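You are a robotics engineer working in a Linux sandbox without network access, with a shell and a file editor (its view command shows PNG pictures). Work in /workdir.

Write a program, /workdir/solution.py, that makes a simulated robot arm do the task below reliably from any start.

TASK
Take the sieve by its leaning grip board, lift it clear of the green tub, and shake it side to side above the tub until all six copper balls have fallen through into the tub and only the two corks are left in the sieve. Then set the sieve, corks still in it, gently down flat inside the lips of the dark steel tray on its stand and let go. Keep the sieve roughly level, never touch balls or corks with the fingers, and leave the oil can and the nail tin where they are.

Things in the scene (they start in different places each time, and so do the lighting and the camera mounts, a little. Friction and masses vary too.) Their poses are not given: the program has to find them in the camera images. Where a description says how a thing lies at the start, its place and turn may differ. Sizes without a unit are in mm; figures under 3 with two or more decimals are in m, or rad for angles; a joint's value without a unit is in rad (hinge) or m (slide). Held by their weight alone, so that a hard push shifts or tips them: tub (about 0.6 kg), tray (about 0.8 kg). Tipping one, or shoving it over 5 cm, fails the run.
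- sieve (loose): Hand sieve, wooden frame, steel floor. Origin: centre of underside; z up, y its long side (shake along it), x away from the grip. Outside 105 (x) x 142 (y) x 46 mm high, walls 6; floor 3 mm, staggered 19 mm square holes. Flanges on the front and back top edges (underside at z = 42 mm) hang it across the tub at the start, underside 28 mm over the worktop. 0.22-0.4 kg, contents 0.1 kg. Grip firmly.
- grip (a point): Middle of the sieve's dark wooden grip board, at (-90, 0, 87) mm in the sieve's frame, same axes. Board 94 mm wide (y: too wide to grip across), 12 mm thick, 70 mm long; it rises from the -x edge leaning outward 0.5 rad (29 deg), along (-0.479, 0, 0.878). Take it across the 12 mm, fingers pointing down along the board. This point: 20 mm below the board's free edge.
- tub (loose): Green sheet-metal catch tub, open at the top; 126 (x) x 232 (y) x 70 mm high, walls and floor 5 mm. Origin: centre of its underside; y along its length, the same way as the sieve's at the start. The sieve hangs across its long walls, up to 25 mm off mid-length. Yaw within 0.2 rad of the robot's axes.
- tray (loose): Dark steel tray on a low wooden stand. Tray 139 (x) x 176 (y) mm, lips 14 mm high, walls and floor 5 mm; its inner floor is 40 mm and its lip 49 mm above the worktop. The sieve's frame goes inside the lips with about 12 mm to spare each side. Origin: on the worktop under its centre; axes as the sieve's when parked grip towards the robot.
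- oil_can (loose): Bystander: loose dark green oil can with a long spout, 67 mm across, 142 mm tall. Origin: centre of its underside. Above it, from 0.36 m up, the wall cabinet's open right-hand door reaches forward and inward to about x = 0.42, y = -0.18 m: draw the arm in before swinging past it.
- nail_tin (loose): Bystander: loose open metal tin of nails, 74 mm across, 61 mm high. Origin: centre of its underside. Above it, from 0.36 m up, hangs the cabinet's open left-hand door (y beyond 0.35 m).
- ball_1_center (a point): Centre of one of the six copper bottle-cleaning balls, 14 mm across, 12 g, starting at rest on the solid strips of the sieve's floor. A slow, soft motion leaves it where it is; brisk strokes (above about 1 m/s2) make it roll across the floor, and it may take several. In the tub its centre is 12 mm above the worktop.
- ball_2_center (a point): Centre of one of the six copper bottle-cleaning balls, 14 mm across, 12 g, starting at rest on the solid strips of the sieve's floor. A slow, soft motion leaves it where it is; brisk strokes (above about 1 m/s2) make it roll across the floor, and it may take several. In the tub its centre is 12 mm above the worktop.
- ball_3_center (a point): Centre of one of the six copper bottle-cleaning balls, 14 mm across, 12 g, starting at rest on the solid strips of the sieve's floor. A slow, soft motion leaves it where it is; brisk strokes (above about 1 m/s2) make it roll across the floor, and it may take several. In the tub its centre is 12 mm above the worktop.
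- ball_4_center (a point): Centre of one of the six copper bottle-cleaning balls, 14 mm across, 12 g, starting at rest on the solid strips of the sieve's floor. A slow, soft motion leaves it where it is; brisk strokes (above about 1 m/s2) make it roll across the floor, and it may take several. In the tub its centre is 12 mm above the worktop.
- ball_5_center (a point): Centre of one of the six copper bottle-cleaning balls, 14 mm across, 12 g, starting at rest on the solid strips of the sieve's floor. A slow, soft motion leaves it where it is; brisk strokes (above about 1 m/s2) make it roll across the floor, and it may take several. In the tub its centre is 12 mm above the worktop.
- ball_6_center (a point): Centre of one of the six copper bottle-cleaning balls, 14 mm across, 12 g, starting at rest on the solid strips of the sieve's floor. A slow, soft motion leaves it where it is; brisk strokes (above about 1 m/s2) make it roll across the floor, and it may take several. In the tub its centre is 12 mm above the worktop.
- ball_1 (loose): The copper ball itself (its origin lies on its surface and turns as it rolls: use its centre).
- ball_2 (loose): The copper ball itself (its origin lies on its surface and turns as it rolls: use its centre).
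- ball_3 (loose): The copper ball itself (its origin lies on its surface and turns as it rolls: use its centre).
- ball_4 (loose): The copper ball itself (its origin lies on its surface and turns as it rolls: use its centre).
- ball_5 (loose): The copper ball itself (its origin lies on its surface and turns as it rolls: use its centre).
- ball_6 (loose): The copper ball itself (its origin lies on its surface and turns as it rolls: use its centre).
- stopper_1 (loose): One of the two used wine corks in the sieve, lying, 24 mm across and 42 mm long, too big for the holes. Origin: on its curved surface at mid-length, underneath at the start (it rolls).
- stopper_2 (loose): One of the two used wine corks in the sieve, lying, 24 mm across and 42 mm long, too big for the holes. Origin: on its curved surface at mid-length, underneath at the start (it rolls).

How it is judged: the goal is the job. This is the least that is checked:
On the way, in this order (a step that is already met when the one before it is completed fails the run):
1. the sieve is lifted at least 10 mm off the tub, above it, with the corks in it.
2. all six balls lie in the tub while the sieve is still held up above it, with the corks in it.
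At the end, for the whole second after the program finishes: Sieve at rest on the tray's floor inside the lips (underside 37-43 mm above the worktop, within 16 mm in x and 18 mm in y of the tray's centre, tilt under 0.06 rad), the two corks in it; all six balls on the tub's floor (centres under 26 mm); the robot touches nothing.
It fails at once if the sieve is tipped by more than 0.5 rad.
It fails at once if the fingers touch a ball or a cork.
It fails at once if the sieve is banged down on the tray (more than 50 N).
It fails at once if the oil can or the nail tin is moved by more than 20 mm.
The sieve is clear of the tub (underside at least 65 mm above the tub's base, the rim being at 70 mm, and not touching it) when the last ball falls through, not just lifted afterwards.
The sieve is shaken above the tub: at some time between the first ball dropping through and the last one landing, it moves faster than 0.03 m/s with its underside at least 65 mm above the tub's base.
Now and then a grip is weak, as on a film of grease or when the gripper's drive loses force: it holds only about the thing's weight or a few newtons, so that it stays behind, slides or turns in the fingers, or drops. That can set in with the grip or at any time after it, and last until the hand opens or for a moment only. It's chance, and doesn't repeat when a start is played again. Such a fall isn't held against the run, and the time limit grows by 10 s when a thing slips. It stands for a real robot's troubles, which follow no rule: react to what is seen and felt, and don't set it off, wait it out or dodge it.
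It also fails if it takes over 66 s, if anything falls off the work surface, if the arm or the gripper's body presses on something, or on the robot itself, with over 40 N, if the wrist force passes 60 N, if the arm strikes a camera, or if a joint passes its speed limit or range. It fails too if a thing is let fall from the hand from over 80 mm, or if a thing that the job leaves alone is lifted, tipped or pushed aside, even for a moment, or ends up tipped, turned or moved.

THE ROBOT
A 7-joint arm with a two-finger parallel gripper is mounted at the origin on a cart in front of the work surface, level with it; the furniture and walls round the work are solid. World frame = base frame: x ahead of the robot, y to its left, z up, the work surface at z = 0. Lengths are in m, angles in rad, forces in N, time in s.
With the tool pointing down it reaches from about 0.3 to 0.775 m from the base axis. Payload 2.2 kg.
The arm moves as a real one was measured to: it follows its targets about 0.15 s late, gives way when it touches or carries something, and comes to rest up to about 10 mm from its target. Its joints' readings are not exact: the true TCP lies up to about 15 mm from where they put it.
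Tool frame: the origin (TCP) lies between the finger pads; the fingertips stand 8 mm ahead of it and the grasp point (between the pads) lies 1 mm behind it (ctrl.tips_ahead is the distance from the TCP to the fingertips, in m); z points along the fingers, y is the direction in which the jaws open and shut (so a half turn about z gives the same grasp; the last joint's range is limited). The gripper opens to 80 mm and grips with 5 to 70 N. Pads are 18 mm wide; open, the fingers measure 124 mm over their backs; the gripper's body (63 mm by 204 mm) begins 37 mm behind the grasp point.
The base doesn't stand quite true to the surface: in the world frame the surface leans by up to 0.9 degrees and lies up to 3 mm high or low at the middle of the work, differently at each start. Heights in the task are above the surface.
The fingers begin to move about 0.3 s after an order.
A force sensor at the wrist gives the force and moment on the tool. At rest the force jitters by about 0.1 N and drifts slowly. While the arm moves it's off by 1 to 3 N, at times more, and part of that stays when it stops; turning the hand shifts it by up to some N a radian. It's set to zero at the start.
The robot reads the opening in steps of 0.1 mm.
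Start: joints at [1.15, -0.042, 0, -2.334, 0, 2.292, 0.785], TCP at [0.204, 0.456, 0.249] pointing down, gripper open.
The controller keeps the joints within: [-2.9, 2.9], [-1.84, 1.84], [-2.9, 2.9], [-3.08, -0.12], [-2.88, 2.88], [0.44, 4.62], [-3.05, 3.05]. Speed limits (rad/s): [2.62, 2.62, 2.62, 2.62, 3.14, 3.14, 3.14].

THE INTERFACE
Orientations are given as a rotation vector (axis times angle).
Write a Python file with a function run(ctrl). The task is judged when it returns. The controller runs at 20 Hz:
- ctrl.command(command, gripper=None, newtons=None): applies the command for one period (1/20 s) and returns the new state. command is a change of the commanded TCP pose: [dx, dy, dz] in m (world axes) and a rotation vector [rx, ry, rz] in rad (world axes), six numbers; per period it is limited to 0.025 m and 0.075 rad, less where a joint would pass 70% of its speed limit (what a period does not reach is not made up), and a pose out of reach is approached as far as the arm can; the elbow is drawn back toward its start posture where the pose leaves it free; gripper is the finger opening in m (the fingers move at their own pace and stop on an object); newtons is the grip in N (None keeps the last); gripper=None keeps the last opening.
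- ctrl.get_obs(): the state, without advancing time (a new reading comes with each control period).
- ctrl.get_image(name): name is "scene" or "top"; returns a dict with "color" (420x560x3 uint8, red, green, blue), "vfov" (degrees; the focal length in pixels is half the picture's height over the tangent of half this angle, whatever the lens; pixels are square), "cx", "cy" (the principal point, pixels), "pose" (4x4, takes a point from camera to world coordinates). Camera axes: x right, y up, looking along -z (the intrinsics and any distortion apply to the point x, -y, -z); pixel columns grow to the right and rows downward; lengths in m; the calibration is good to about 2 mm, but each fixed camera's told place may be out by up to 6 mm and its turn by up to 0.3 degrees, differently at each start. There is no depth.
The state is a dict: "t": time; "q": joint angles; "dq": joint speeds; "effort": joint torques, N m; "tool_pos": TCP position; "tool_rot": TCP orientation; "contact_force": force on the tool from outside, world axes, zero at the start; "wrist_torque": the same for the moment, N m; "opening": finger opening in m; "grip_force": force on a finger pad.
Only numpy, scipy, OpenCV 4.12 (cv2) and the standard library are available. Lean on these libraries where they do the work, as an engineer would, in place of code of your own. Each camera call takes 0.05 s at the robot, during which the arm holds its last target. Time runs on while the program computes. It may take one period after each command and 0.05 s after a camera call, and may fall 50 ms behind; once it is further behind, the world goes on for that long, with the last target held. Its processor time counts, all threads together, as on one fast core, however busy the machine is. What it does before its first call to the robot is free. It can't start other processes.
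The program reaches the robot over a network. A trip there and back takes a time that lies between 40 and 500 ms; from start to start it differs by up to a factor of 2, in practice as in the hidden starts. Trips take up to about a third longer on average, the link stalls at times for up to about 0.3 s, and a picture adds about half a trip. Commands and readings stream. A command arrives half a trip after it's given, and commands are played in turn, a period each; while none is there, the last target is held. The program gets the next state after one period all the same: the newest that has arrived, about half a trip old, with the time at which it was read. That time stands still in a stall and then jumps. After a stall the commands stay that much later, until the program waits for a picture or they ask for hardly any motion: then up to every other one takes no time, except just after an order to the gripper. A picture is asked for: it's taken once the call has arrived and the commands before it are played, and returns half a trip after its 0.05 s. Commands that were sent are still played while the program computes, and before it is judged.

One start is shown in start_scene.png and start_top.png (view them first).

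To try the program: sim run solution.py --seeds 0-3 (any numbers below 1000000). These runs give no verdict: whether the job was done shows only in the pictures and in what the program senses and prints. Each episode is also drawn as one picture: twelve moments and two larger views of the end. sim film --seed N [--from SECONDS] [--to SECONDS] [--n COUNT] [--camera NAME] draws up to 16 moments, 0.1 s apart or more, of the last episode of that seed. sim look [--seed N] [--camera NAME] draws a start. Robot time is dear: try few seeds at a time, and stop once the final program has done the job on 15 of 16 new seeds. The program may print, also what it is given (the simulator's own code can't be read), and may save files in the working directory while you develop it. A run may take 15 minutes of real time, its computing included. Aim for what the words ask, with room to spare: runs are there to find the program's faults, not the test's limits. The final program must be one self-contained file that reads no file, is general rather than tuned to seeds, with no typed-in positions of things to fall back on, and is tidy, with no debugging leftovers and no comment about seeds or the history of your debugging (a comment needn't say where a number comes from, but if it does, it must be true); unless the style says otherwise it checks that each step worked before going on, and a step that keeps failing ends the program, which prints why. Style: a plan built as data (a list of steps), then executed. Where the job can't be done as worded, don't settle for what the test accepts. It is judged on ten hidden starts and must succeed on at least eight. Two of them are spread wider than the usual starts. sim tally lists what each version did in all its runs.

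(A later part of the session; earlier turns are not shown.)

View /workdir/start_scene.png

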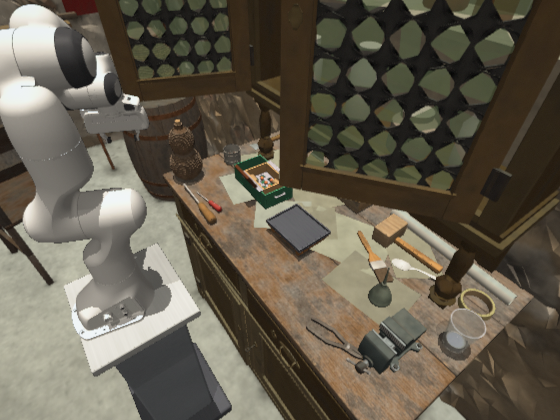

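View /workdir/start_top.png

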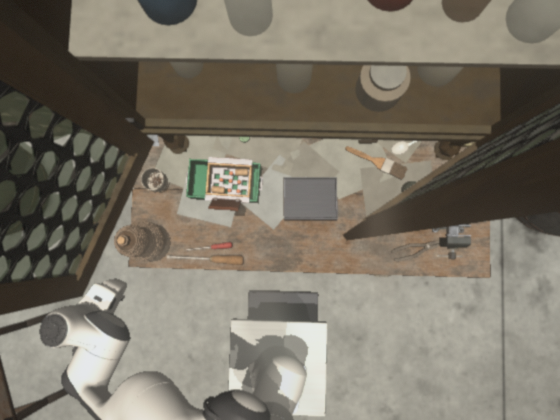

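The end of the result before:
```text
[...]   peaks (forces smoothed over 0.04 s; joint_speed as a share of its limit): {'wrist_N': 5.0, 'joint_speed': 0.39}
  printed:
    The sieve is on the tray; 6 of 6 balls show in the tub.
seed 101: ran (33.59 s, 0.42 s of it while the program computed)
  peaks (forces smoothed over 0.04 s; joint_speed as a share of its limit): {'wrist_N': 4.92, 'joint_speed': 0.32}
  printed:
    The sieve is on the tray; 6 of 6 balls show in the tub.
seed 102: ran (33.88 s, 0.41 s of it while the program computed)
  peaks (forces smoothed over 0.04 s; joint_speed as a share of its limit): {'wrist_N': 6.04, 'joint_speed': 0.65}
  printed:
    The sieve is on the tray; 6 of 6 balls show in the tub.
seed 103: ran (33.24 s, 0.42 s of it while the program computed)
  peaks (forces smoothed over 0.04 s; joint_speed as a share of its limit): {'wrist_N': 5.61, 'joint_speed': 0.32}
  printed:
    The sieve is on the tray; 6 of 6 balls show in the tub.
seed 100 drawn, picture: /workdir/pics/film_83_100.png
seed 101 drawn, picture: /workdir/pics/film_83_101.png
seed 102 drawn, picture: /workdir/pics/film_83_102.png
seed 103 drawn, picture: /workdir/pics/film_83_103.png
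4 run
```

```bash
cd /workdir && sim film --seed 100 --from 9.5 --to 12.5 --n 4 --camera top; python3 -c "
import cv2,glob,os
f=max(glob.glob('pics/part*'),key=os.path.getmtime);print(f,cv2.imread(f).shape)"; sim film --seed 100 --from 11 --to 11.1 --n 1 --camera top; python3 -c "
import cv2,glob,os
f=max(glob.glob('pics/part*'),key=os.path.getmtime);print(f,cv2.imread(f).shape)"
cat > ends.py <<'E'
import cv2,glob,sys,os,numpy as np
r=[]
for s in sys.argv[1:]:
    im=cv2.imread(max(glob.glob('pics/film_*_%s.png'%s),key=os.path.getmtime))
    a=cv2.resize(im[675+140:675+280,110:450],None,fx=2.4,fy=2.4,interpolation=cv2.INTER_CUBIC)
    b=cv2.resize(im[675+130:675+410,780:1120],(408,336),interpolation=cv2.INTER_CUBIC)
    c=cv2.resize(im[65:205,90:260],(408,336),interpolation=cv2.INTER_CUBIC)
    cv2.putText(a,s,(5,25),0,.9,(0,255,255),2);r.append(np.hstack([a,c,b]))
cv2.imwrite('z.png',np.vstack(r))
E
python3 ends.py 100 101 102 103
```

View /workdir/z.png

```text
picture: /workdir/pics/part_2_100.png
pics/part_2_100.png (900, 1200, 3)
picture: /workdir/pics/part_3_100.png
pics/part_3_100.png (450, 1200, 3)
```

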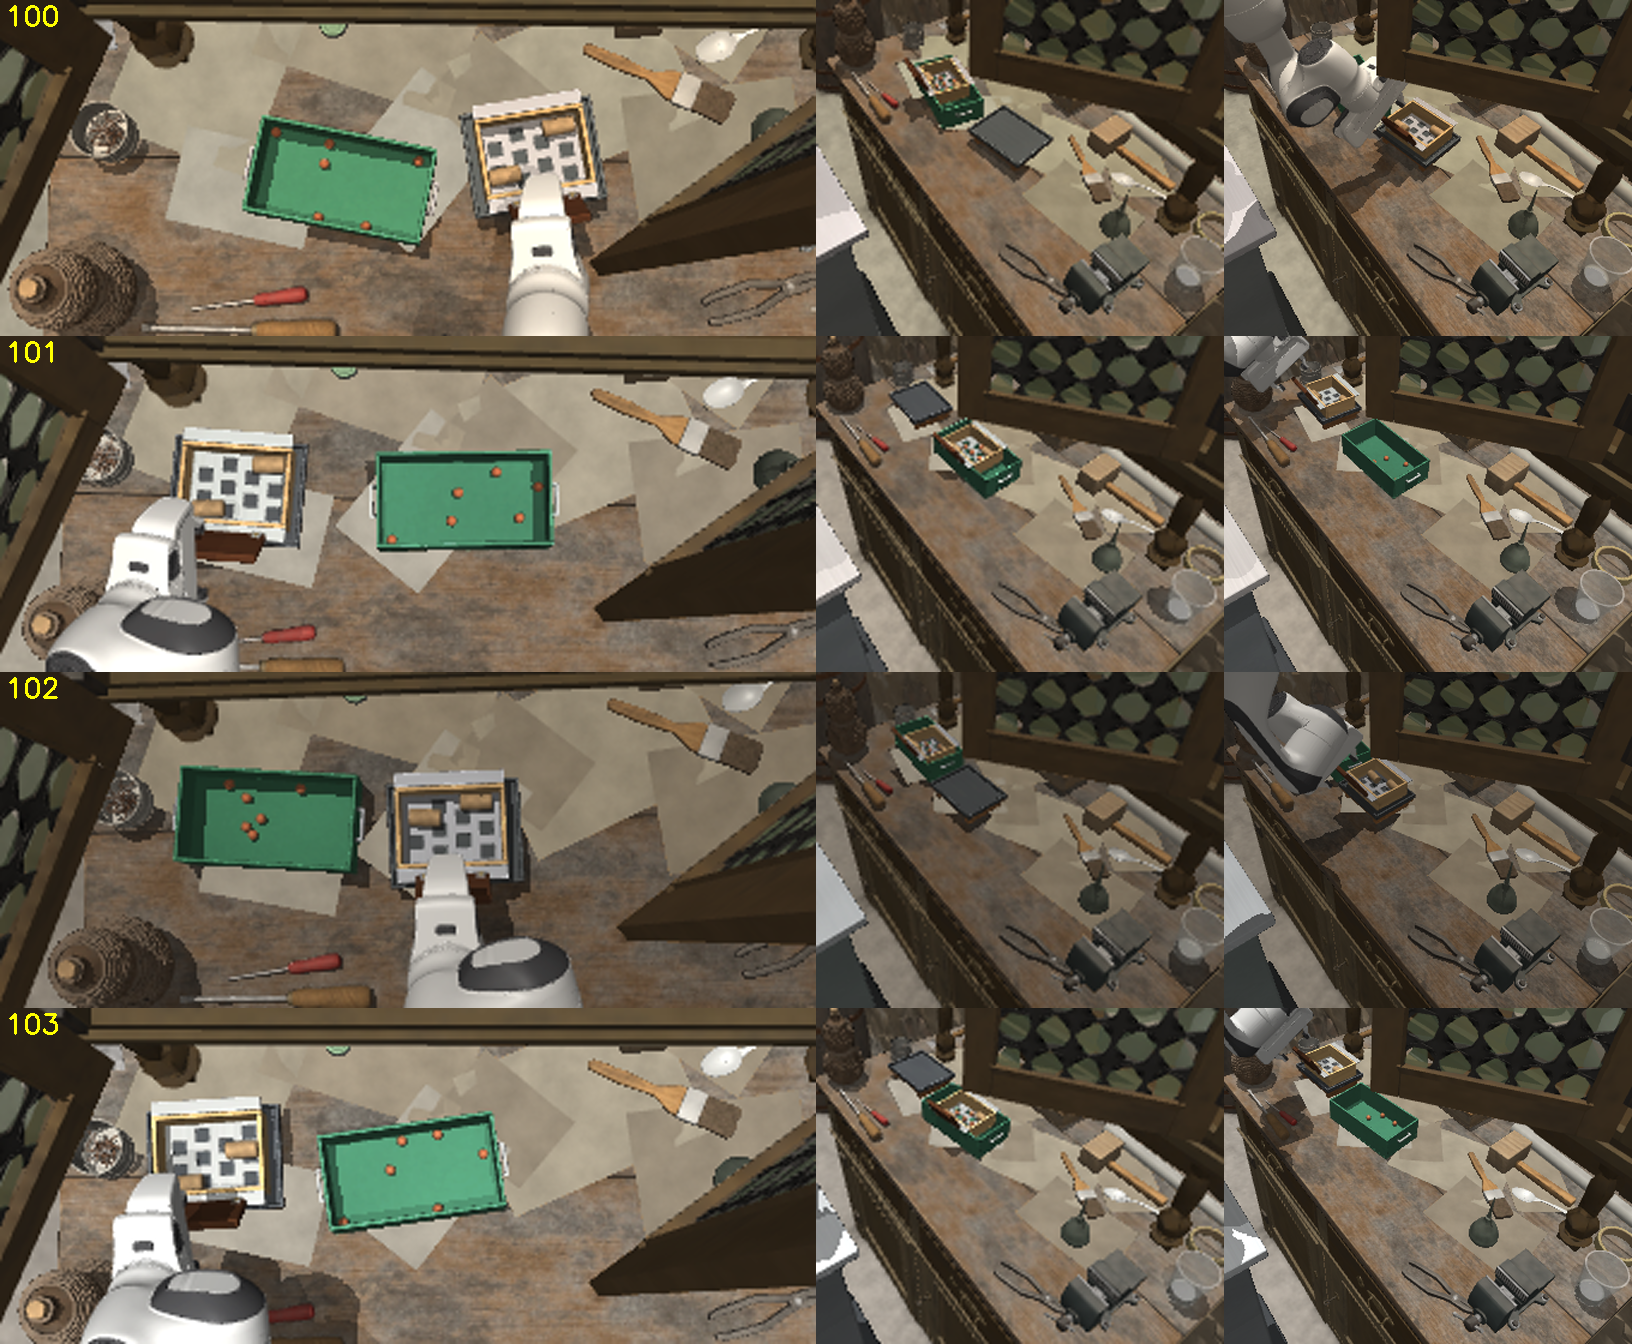

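```bash
cd /workdir && cat > mid.py <<'E'
import cv2,sys,subprocess,numpy as np
r=[]
for a in sys.argv[1:]:
    s,_,t=a.partition(':');t=float(t or 9.5)
    out=subprocess.run(f'sim film --seed {s} --from {t} --to {t+3} --n 4 --camera top',shell=True,capture_output=True,text=True).stdout
    im=cv2.imread(out.split('picture: ')[1].strip())
    fr=[im[y:y+450,x:x+600] for y in (0,450) for x in (0,600)]
    f=fr[0].astype(int);m=((f[...,1]-f[...,2])>35)[160:260,130:420]
    v,u=np.nonzero(m);u,v=(u.min()+u.max())//2+130,int(np.median(v))+160
    row=np.hstack([cv2.resize(f[v-36:v+36,u-50:u+50],None,fx=4,fy=4,interpolation=cv2.INTER_CUBIC) for f in fr])
    cv2.putText(row,f'{s} from {t}',(5,25),0,.9,(0,255,255),2);r.append(row)
cv2.imwrite('m.png',np.vstack(r))
E
python3 mid.py 100 101 102 103; sim run solution.py --seeds 104-107; python3 ends.py 104 105 106 107
```

View /workdir/m.png

View /workdir/z.png

```text
seed 104: ran (33.9 s, 0.41 s of it while the program computed)
  peaks (forces smoothed over 0.04 s; joint_speed as a share of its limit): {'wrist_N': 7.19, 'joint_speed': 0.6}
  printed:
    The sieve is on the tray; 6 of 6 balls show in the tub.
seed 105: ran (32.45 s, 0.43 s of it while the program computed)
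  peaks (forces smoothed over 0.04 s; joint_speed as a share of its limit): {'wrist_N': 5.4, 'joint_speed': 0.47}
  printed:
    The sieve is on the tray; 6 of 6 balls show in the tub.
seed 106: ran (46.54 s, 0.97 s of it while the program computed)
  peaks (forces smoothed over 0.04 s; joint_speed as a share of its limit): {'wrist_N': 5.62, 'joint_speed': 0.42}
  printed:
    11.2 s, lift: the fingers lost their grip on the board
    The sieve is on the tray; 6 of 6 balls show in the tub.
seed 107: ran (32.54 s, 0.35 s of it while the program computed)
  peaks (forces smoothed over 0.04 s; joint_speed as a share of its limit): {'wrist_N': 5.29, 'joint_speed': 0.44}
  printed:
    The sieve is on the tray; 6 of 6 balls show in the tub.
seed 104 drawn, picture: /workdir/pics/film_87_104.png
seed 105 drawn, picture: /workdir/pics/film_87_105.png
seed 106 drawn, picture: /workdir/pics/film_87_106.png
seed 107 drawn, picture: /workdir/pics/film_87_107.png
4 run
```

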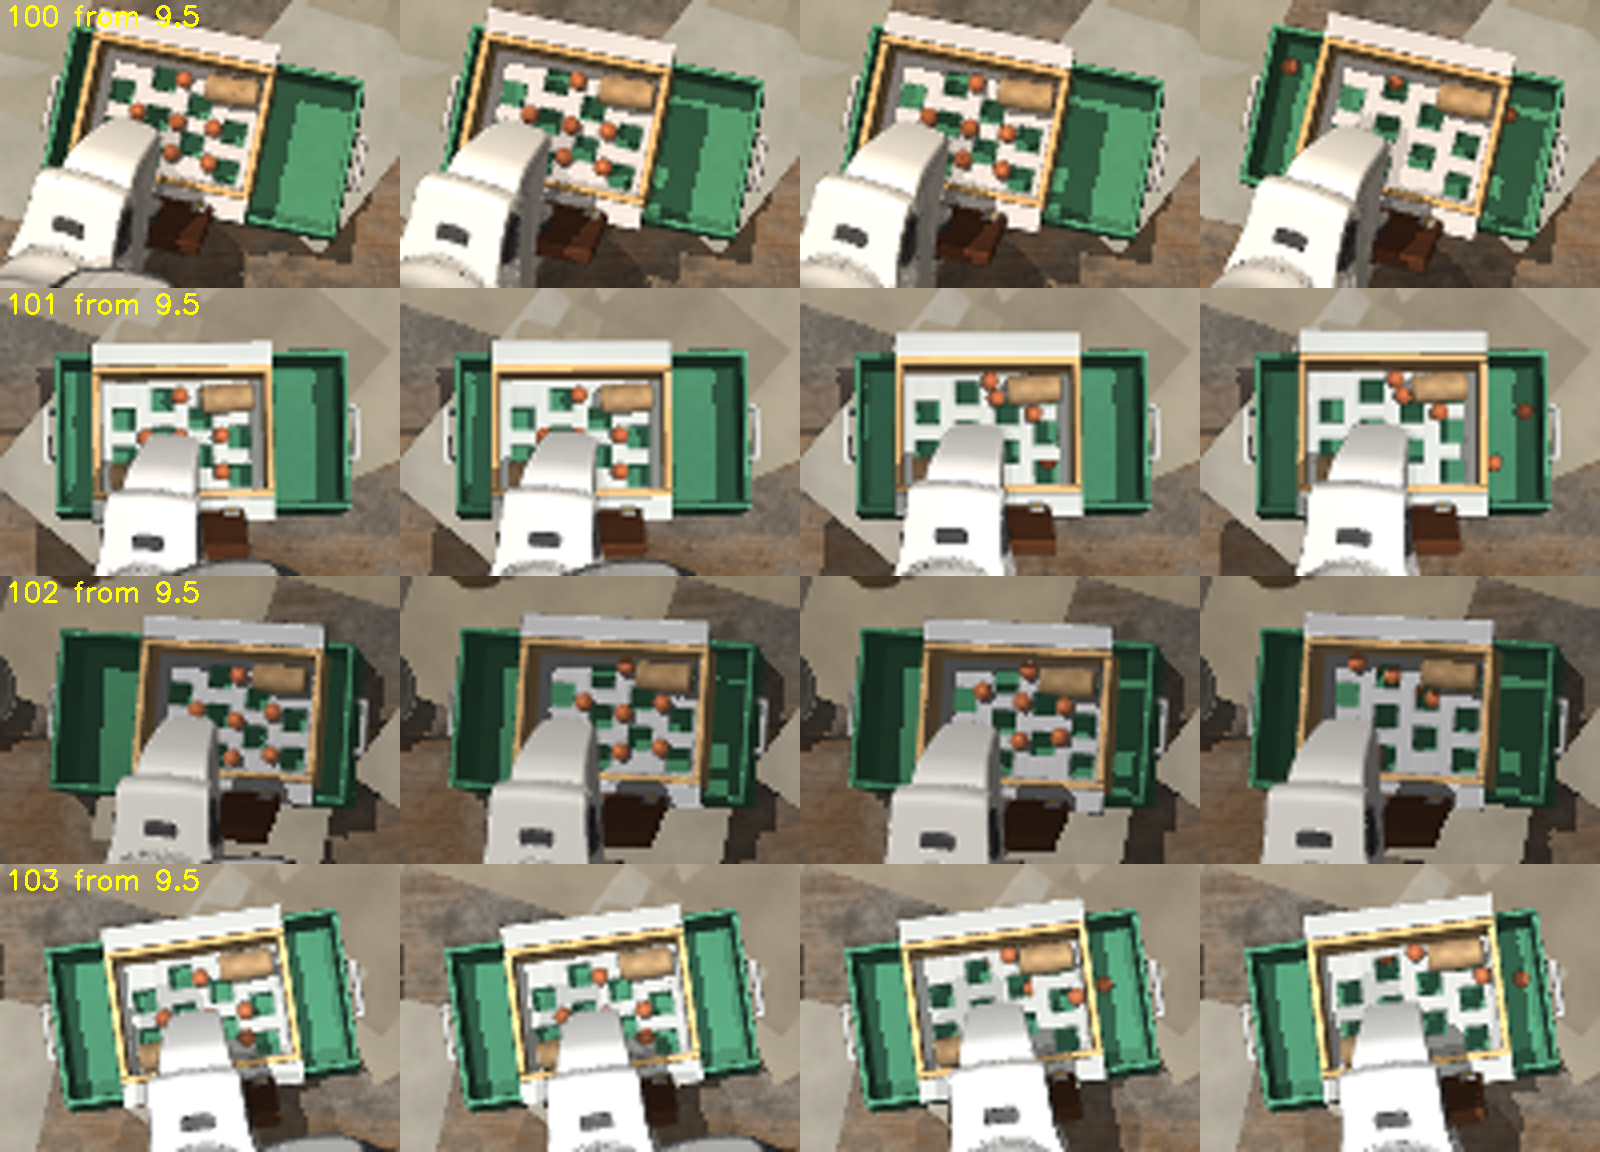

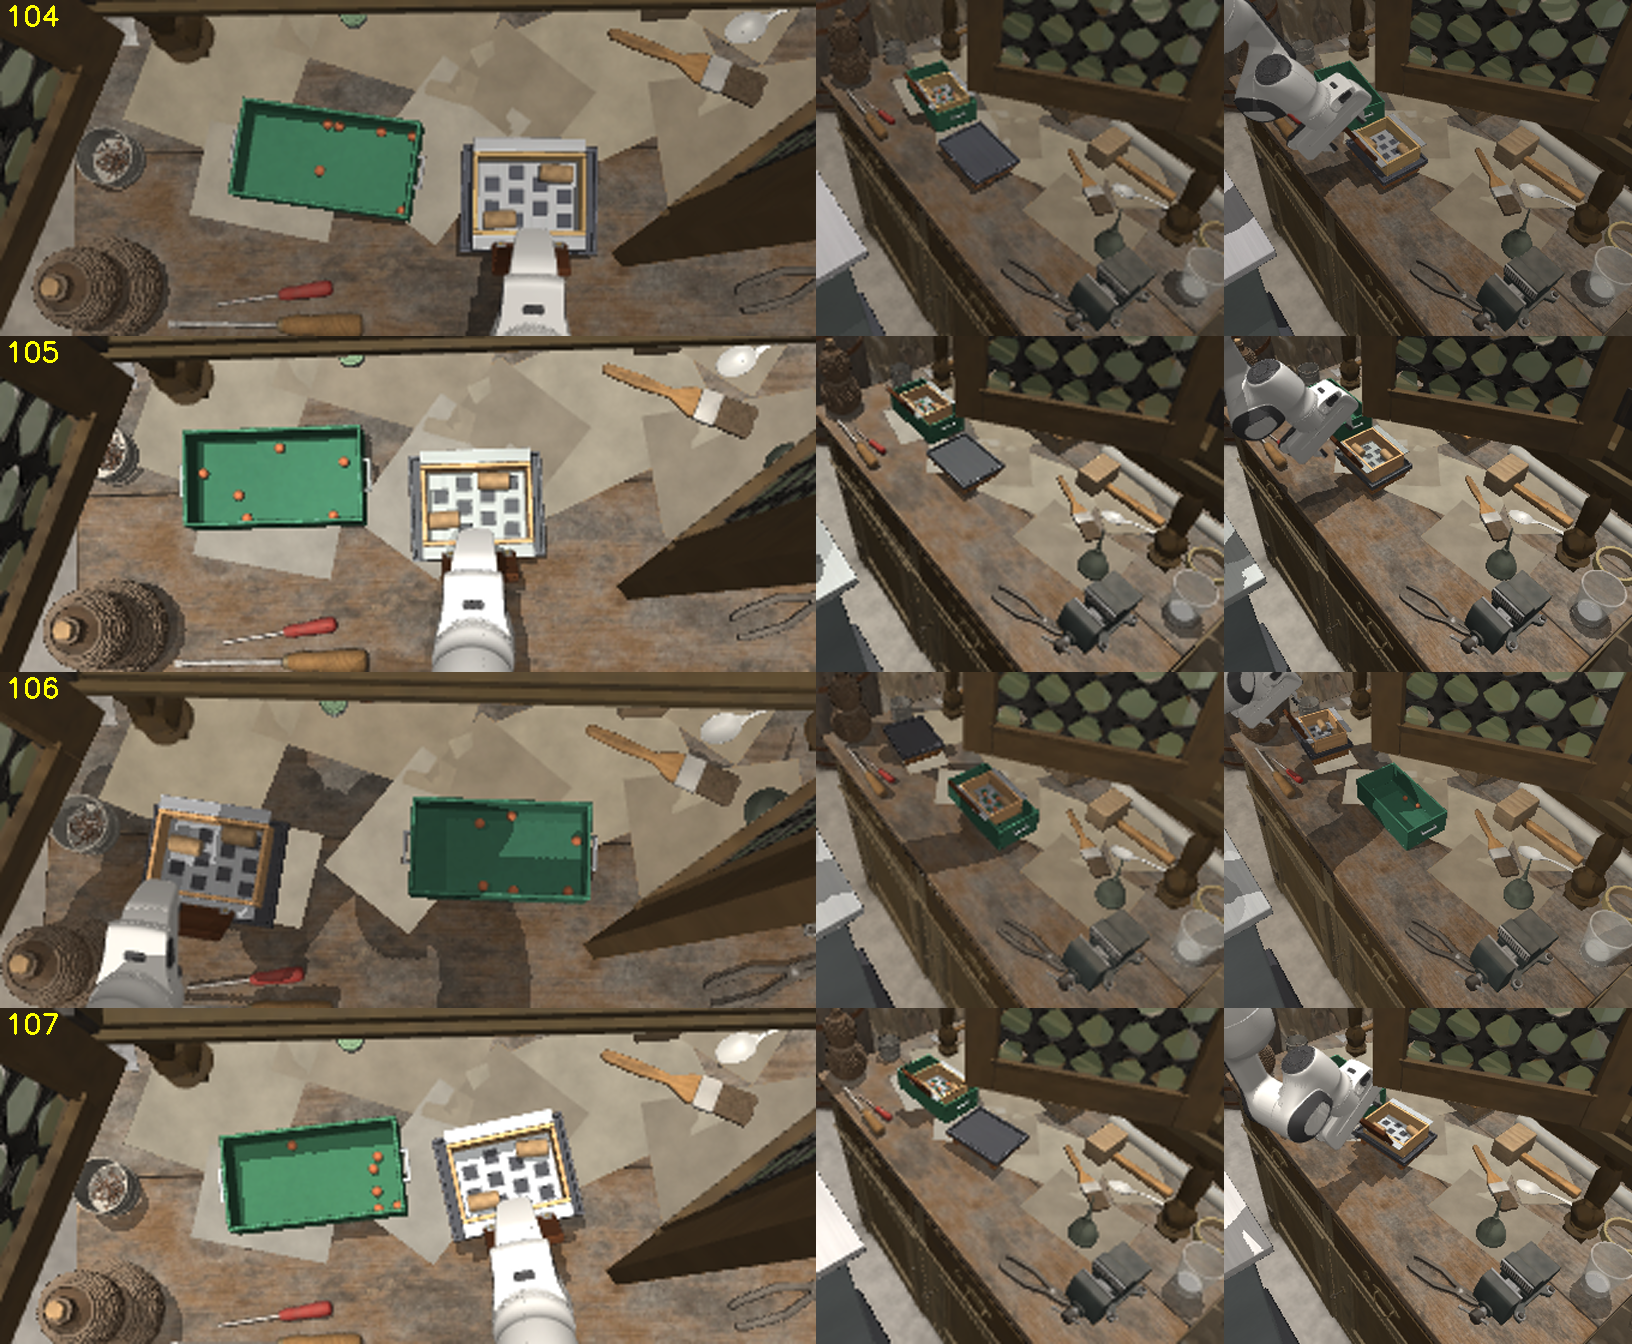

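```bash
cd /workdir && python3 mid.py 104 105 107 106:10.3 106:14 106:22.5; sim film --seed 106 --from 10.6 --to 13.6 --n 4 --camera scene
```

View /workdir/m.png

```text
picture: /workdir/pics/part_14_106.png
```

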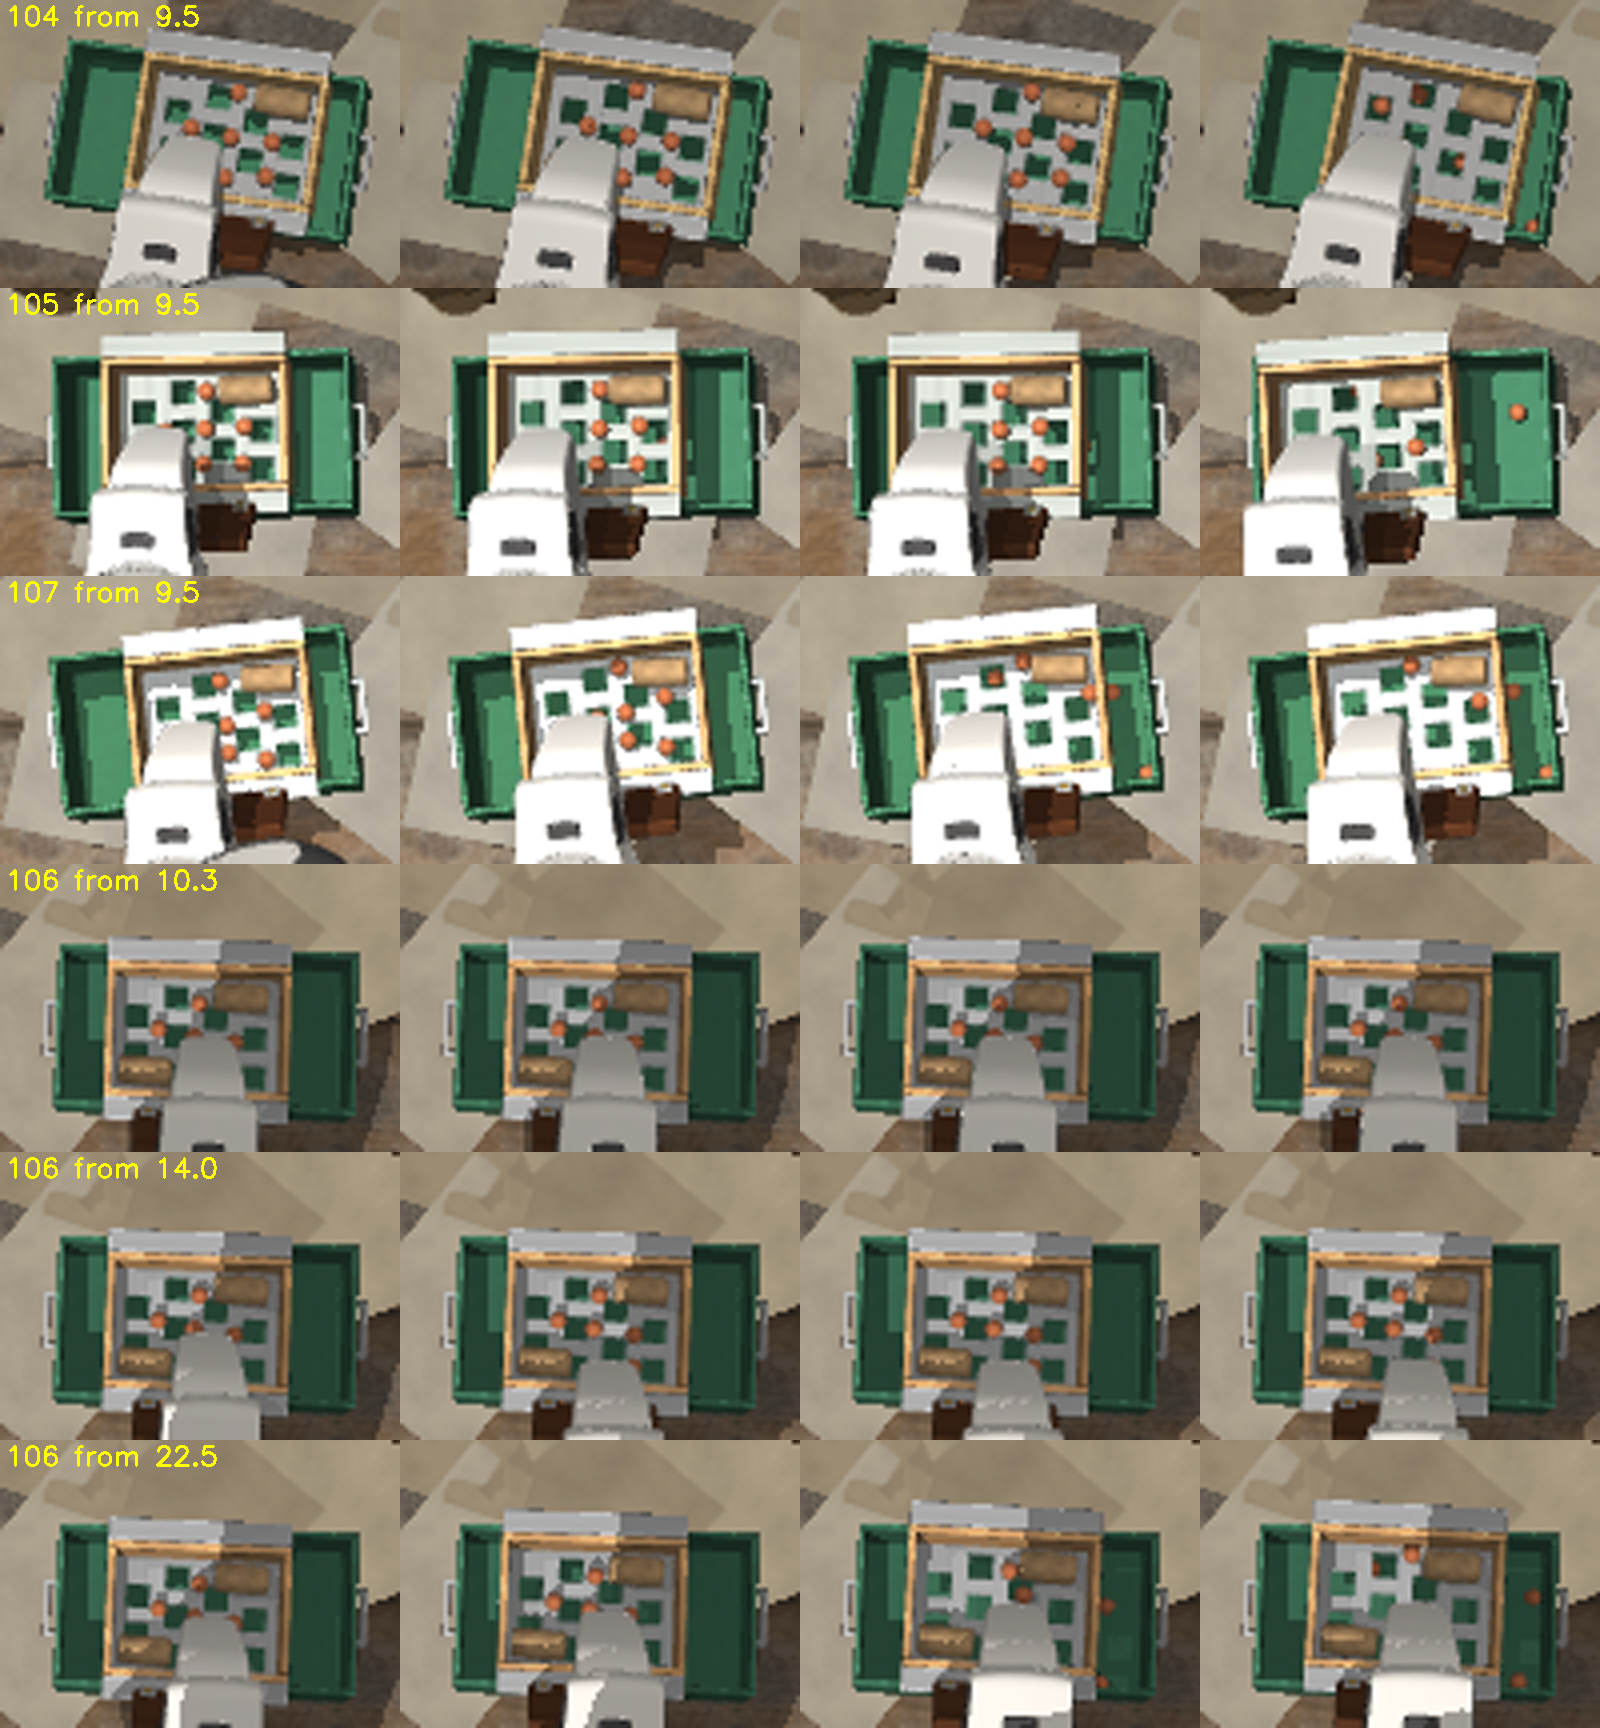

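```bash
cd /workdir && sim run solution.py --seeds 108-111; python3 ends.py 108 109 110 111; python3 mid.py 108 109 110 111
```

View /workdir/z.png

View /workdir/m.png

```text
seed 108: ran (35.02 s, 0.63 s of it while the program computed)
  peaks (forces smoothed over 0.04 s; joint_speed as a share of its limit): {'wrist_N': 5.04, 'joint_speed': 0.47}
  printed:
    8.8 s, lift: the fingers lost their grip on the board
    The sieve is on the tray; 6 of 6 balls show in the tub.
seed 109: ran (32.52 s, 0.42 s of it while the program computed)
  peaks (forces smoothed over 0.04 s; joint_speed as a share of its limit): {'wrist_N': 5.63, 'joint_speed': 0.35}
  printed:
    The sieve is on the tray; 6 of 6 balls show in the tub.
seed 110: ran (32.71 s, 0.43 s of it while the program computed)
  peaks (forces smoothed over 0.04 s; joint_speed as a share of its limit): {'wrist_N': 5.9, 'joint_speed': 0.29}
  printed:
    The sieve is on the tray; 6 of 6 balls show in the tub.
seed 111: ran (50.81 s, 0.54 s of it while the program computed)
  peaks (forces smoothed over 0.04 s; joint_speed as a share of its limit): {'wrist_N': 7.75, 'joint_speed': 0.7}
  printed:
    22.1 s, count: only 4 balls show in the tub
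    The sieve is on the tray; 4 of 6 balls show in the tub.
seed 108 drawn, picture: /workdir/pics/film_91_108.png
seed 109 drawn, picture: /workdir/pics/film_91_109.png
seed 110 drawn, picture: /workdir/pics/film_91_110.png
seed 111 drawn, picture: /workdir/pics/film_91_111.png
4 run
```

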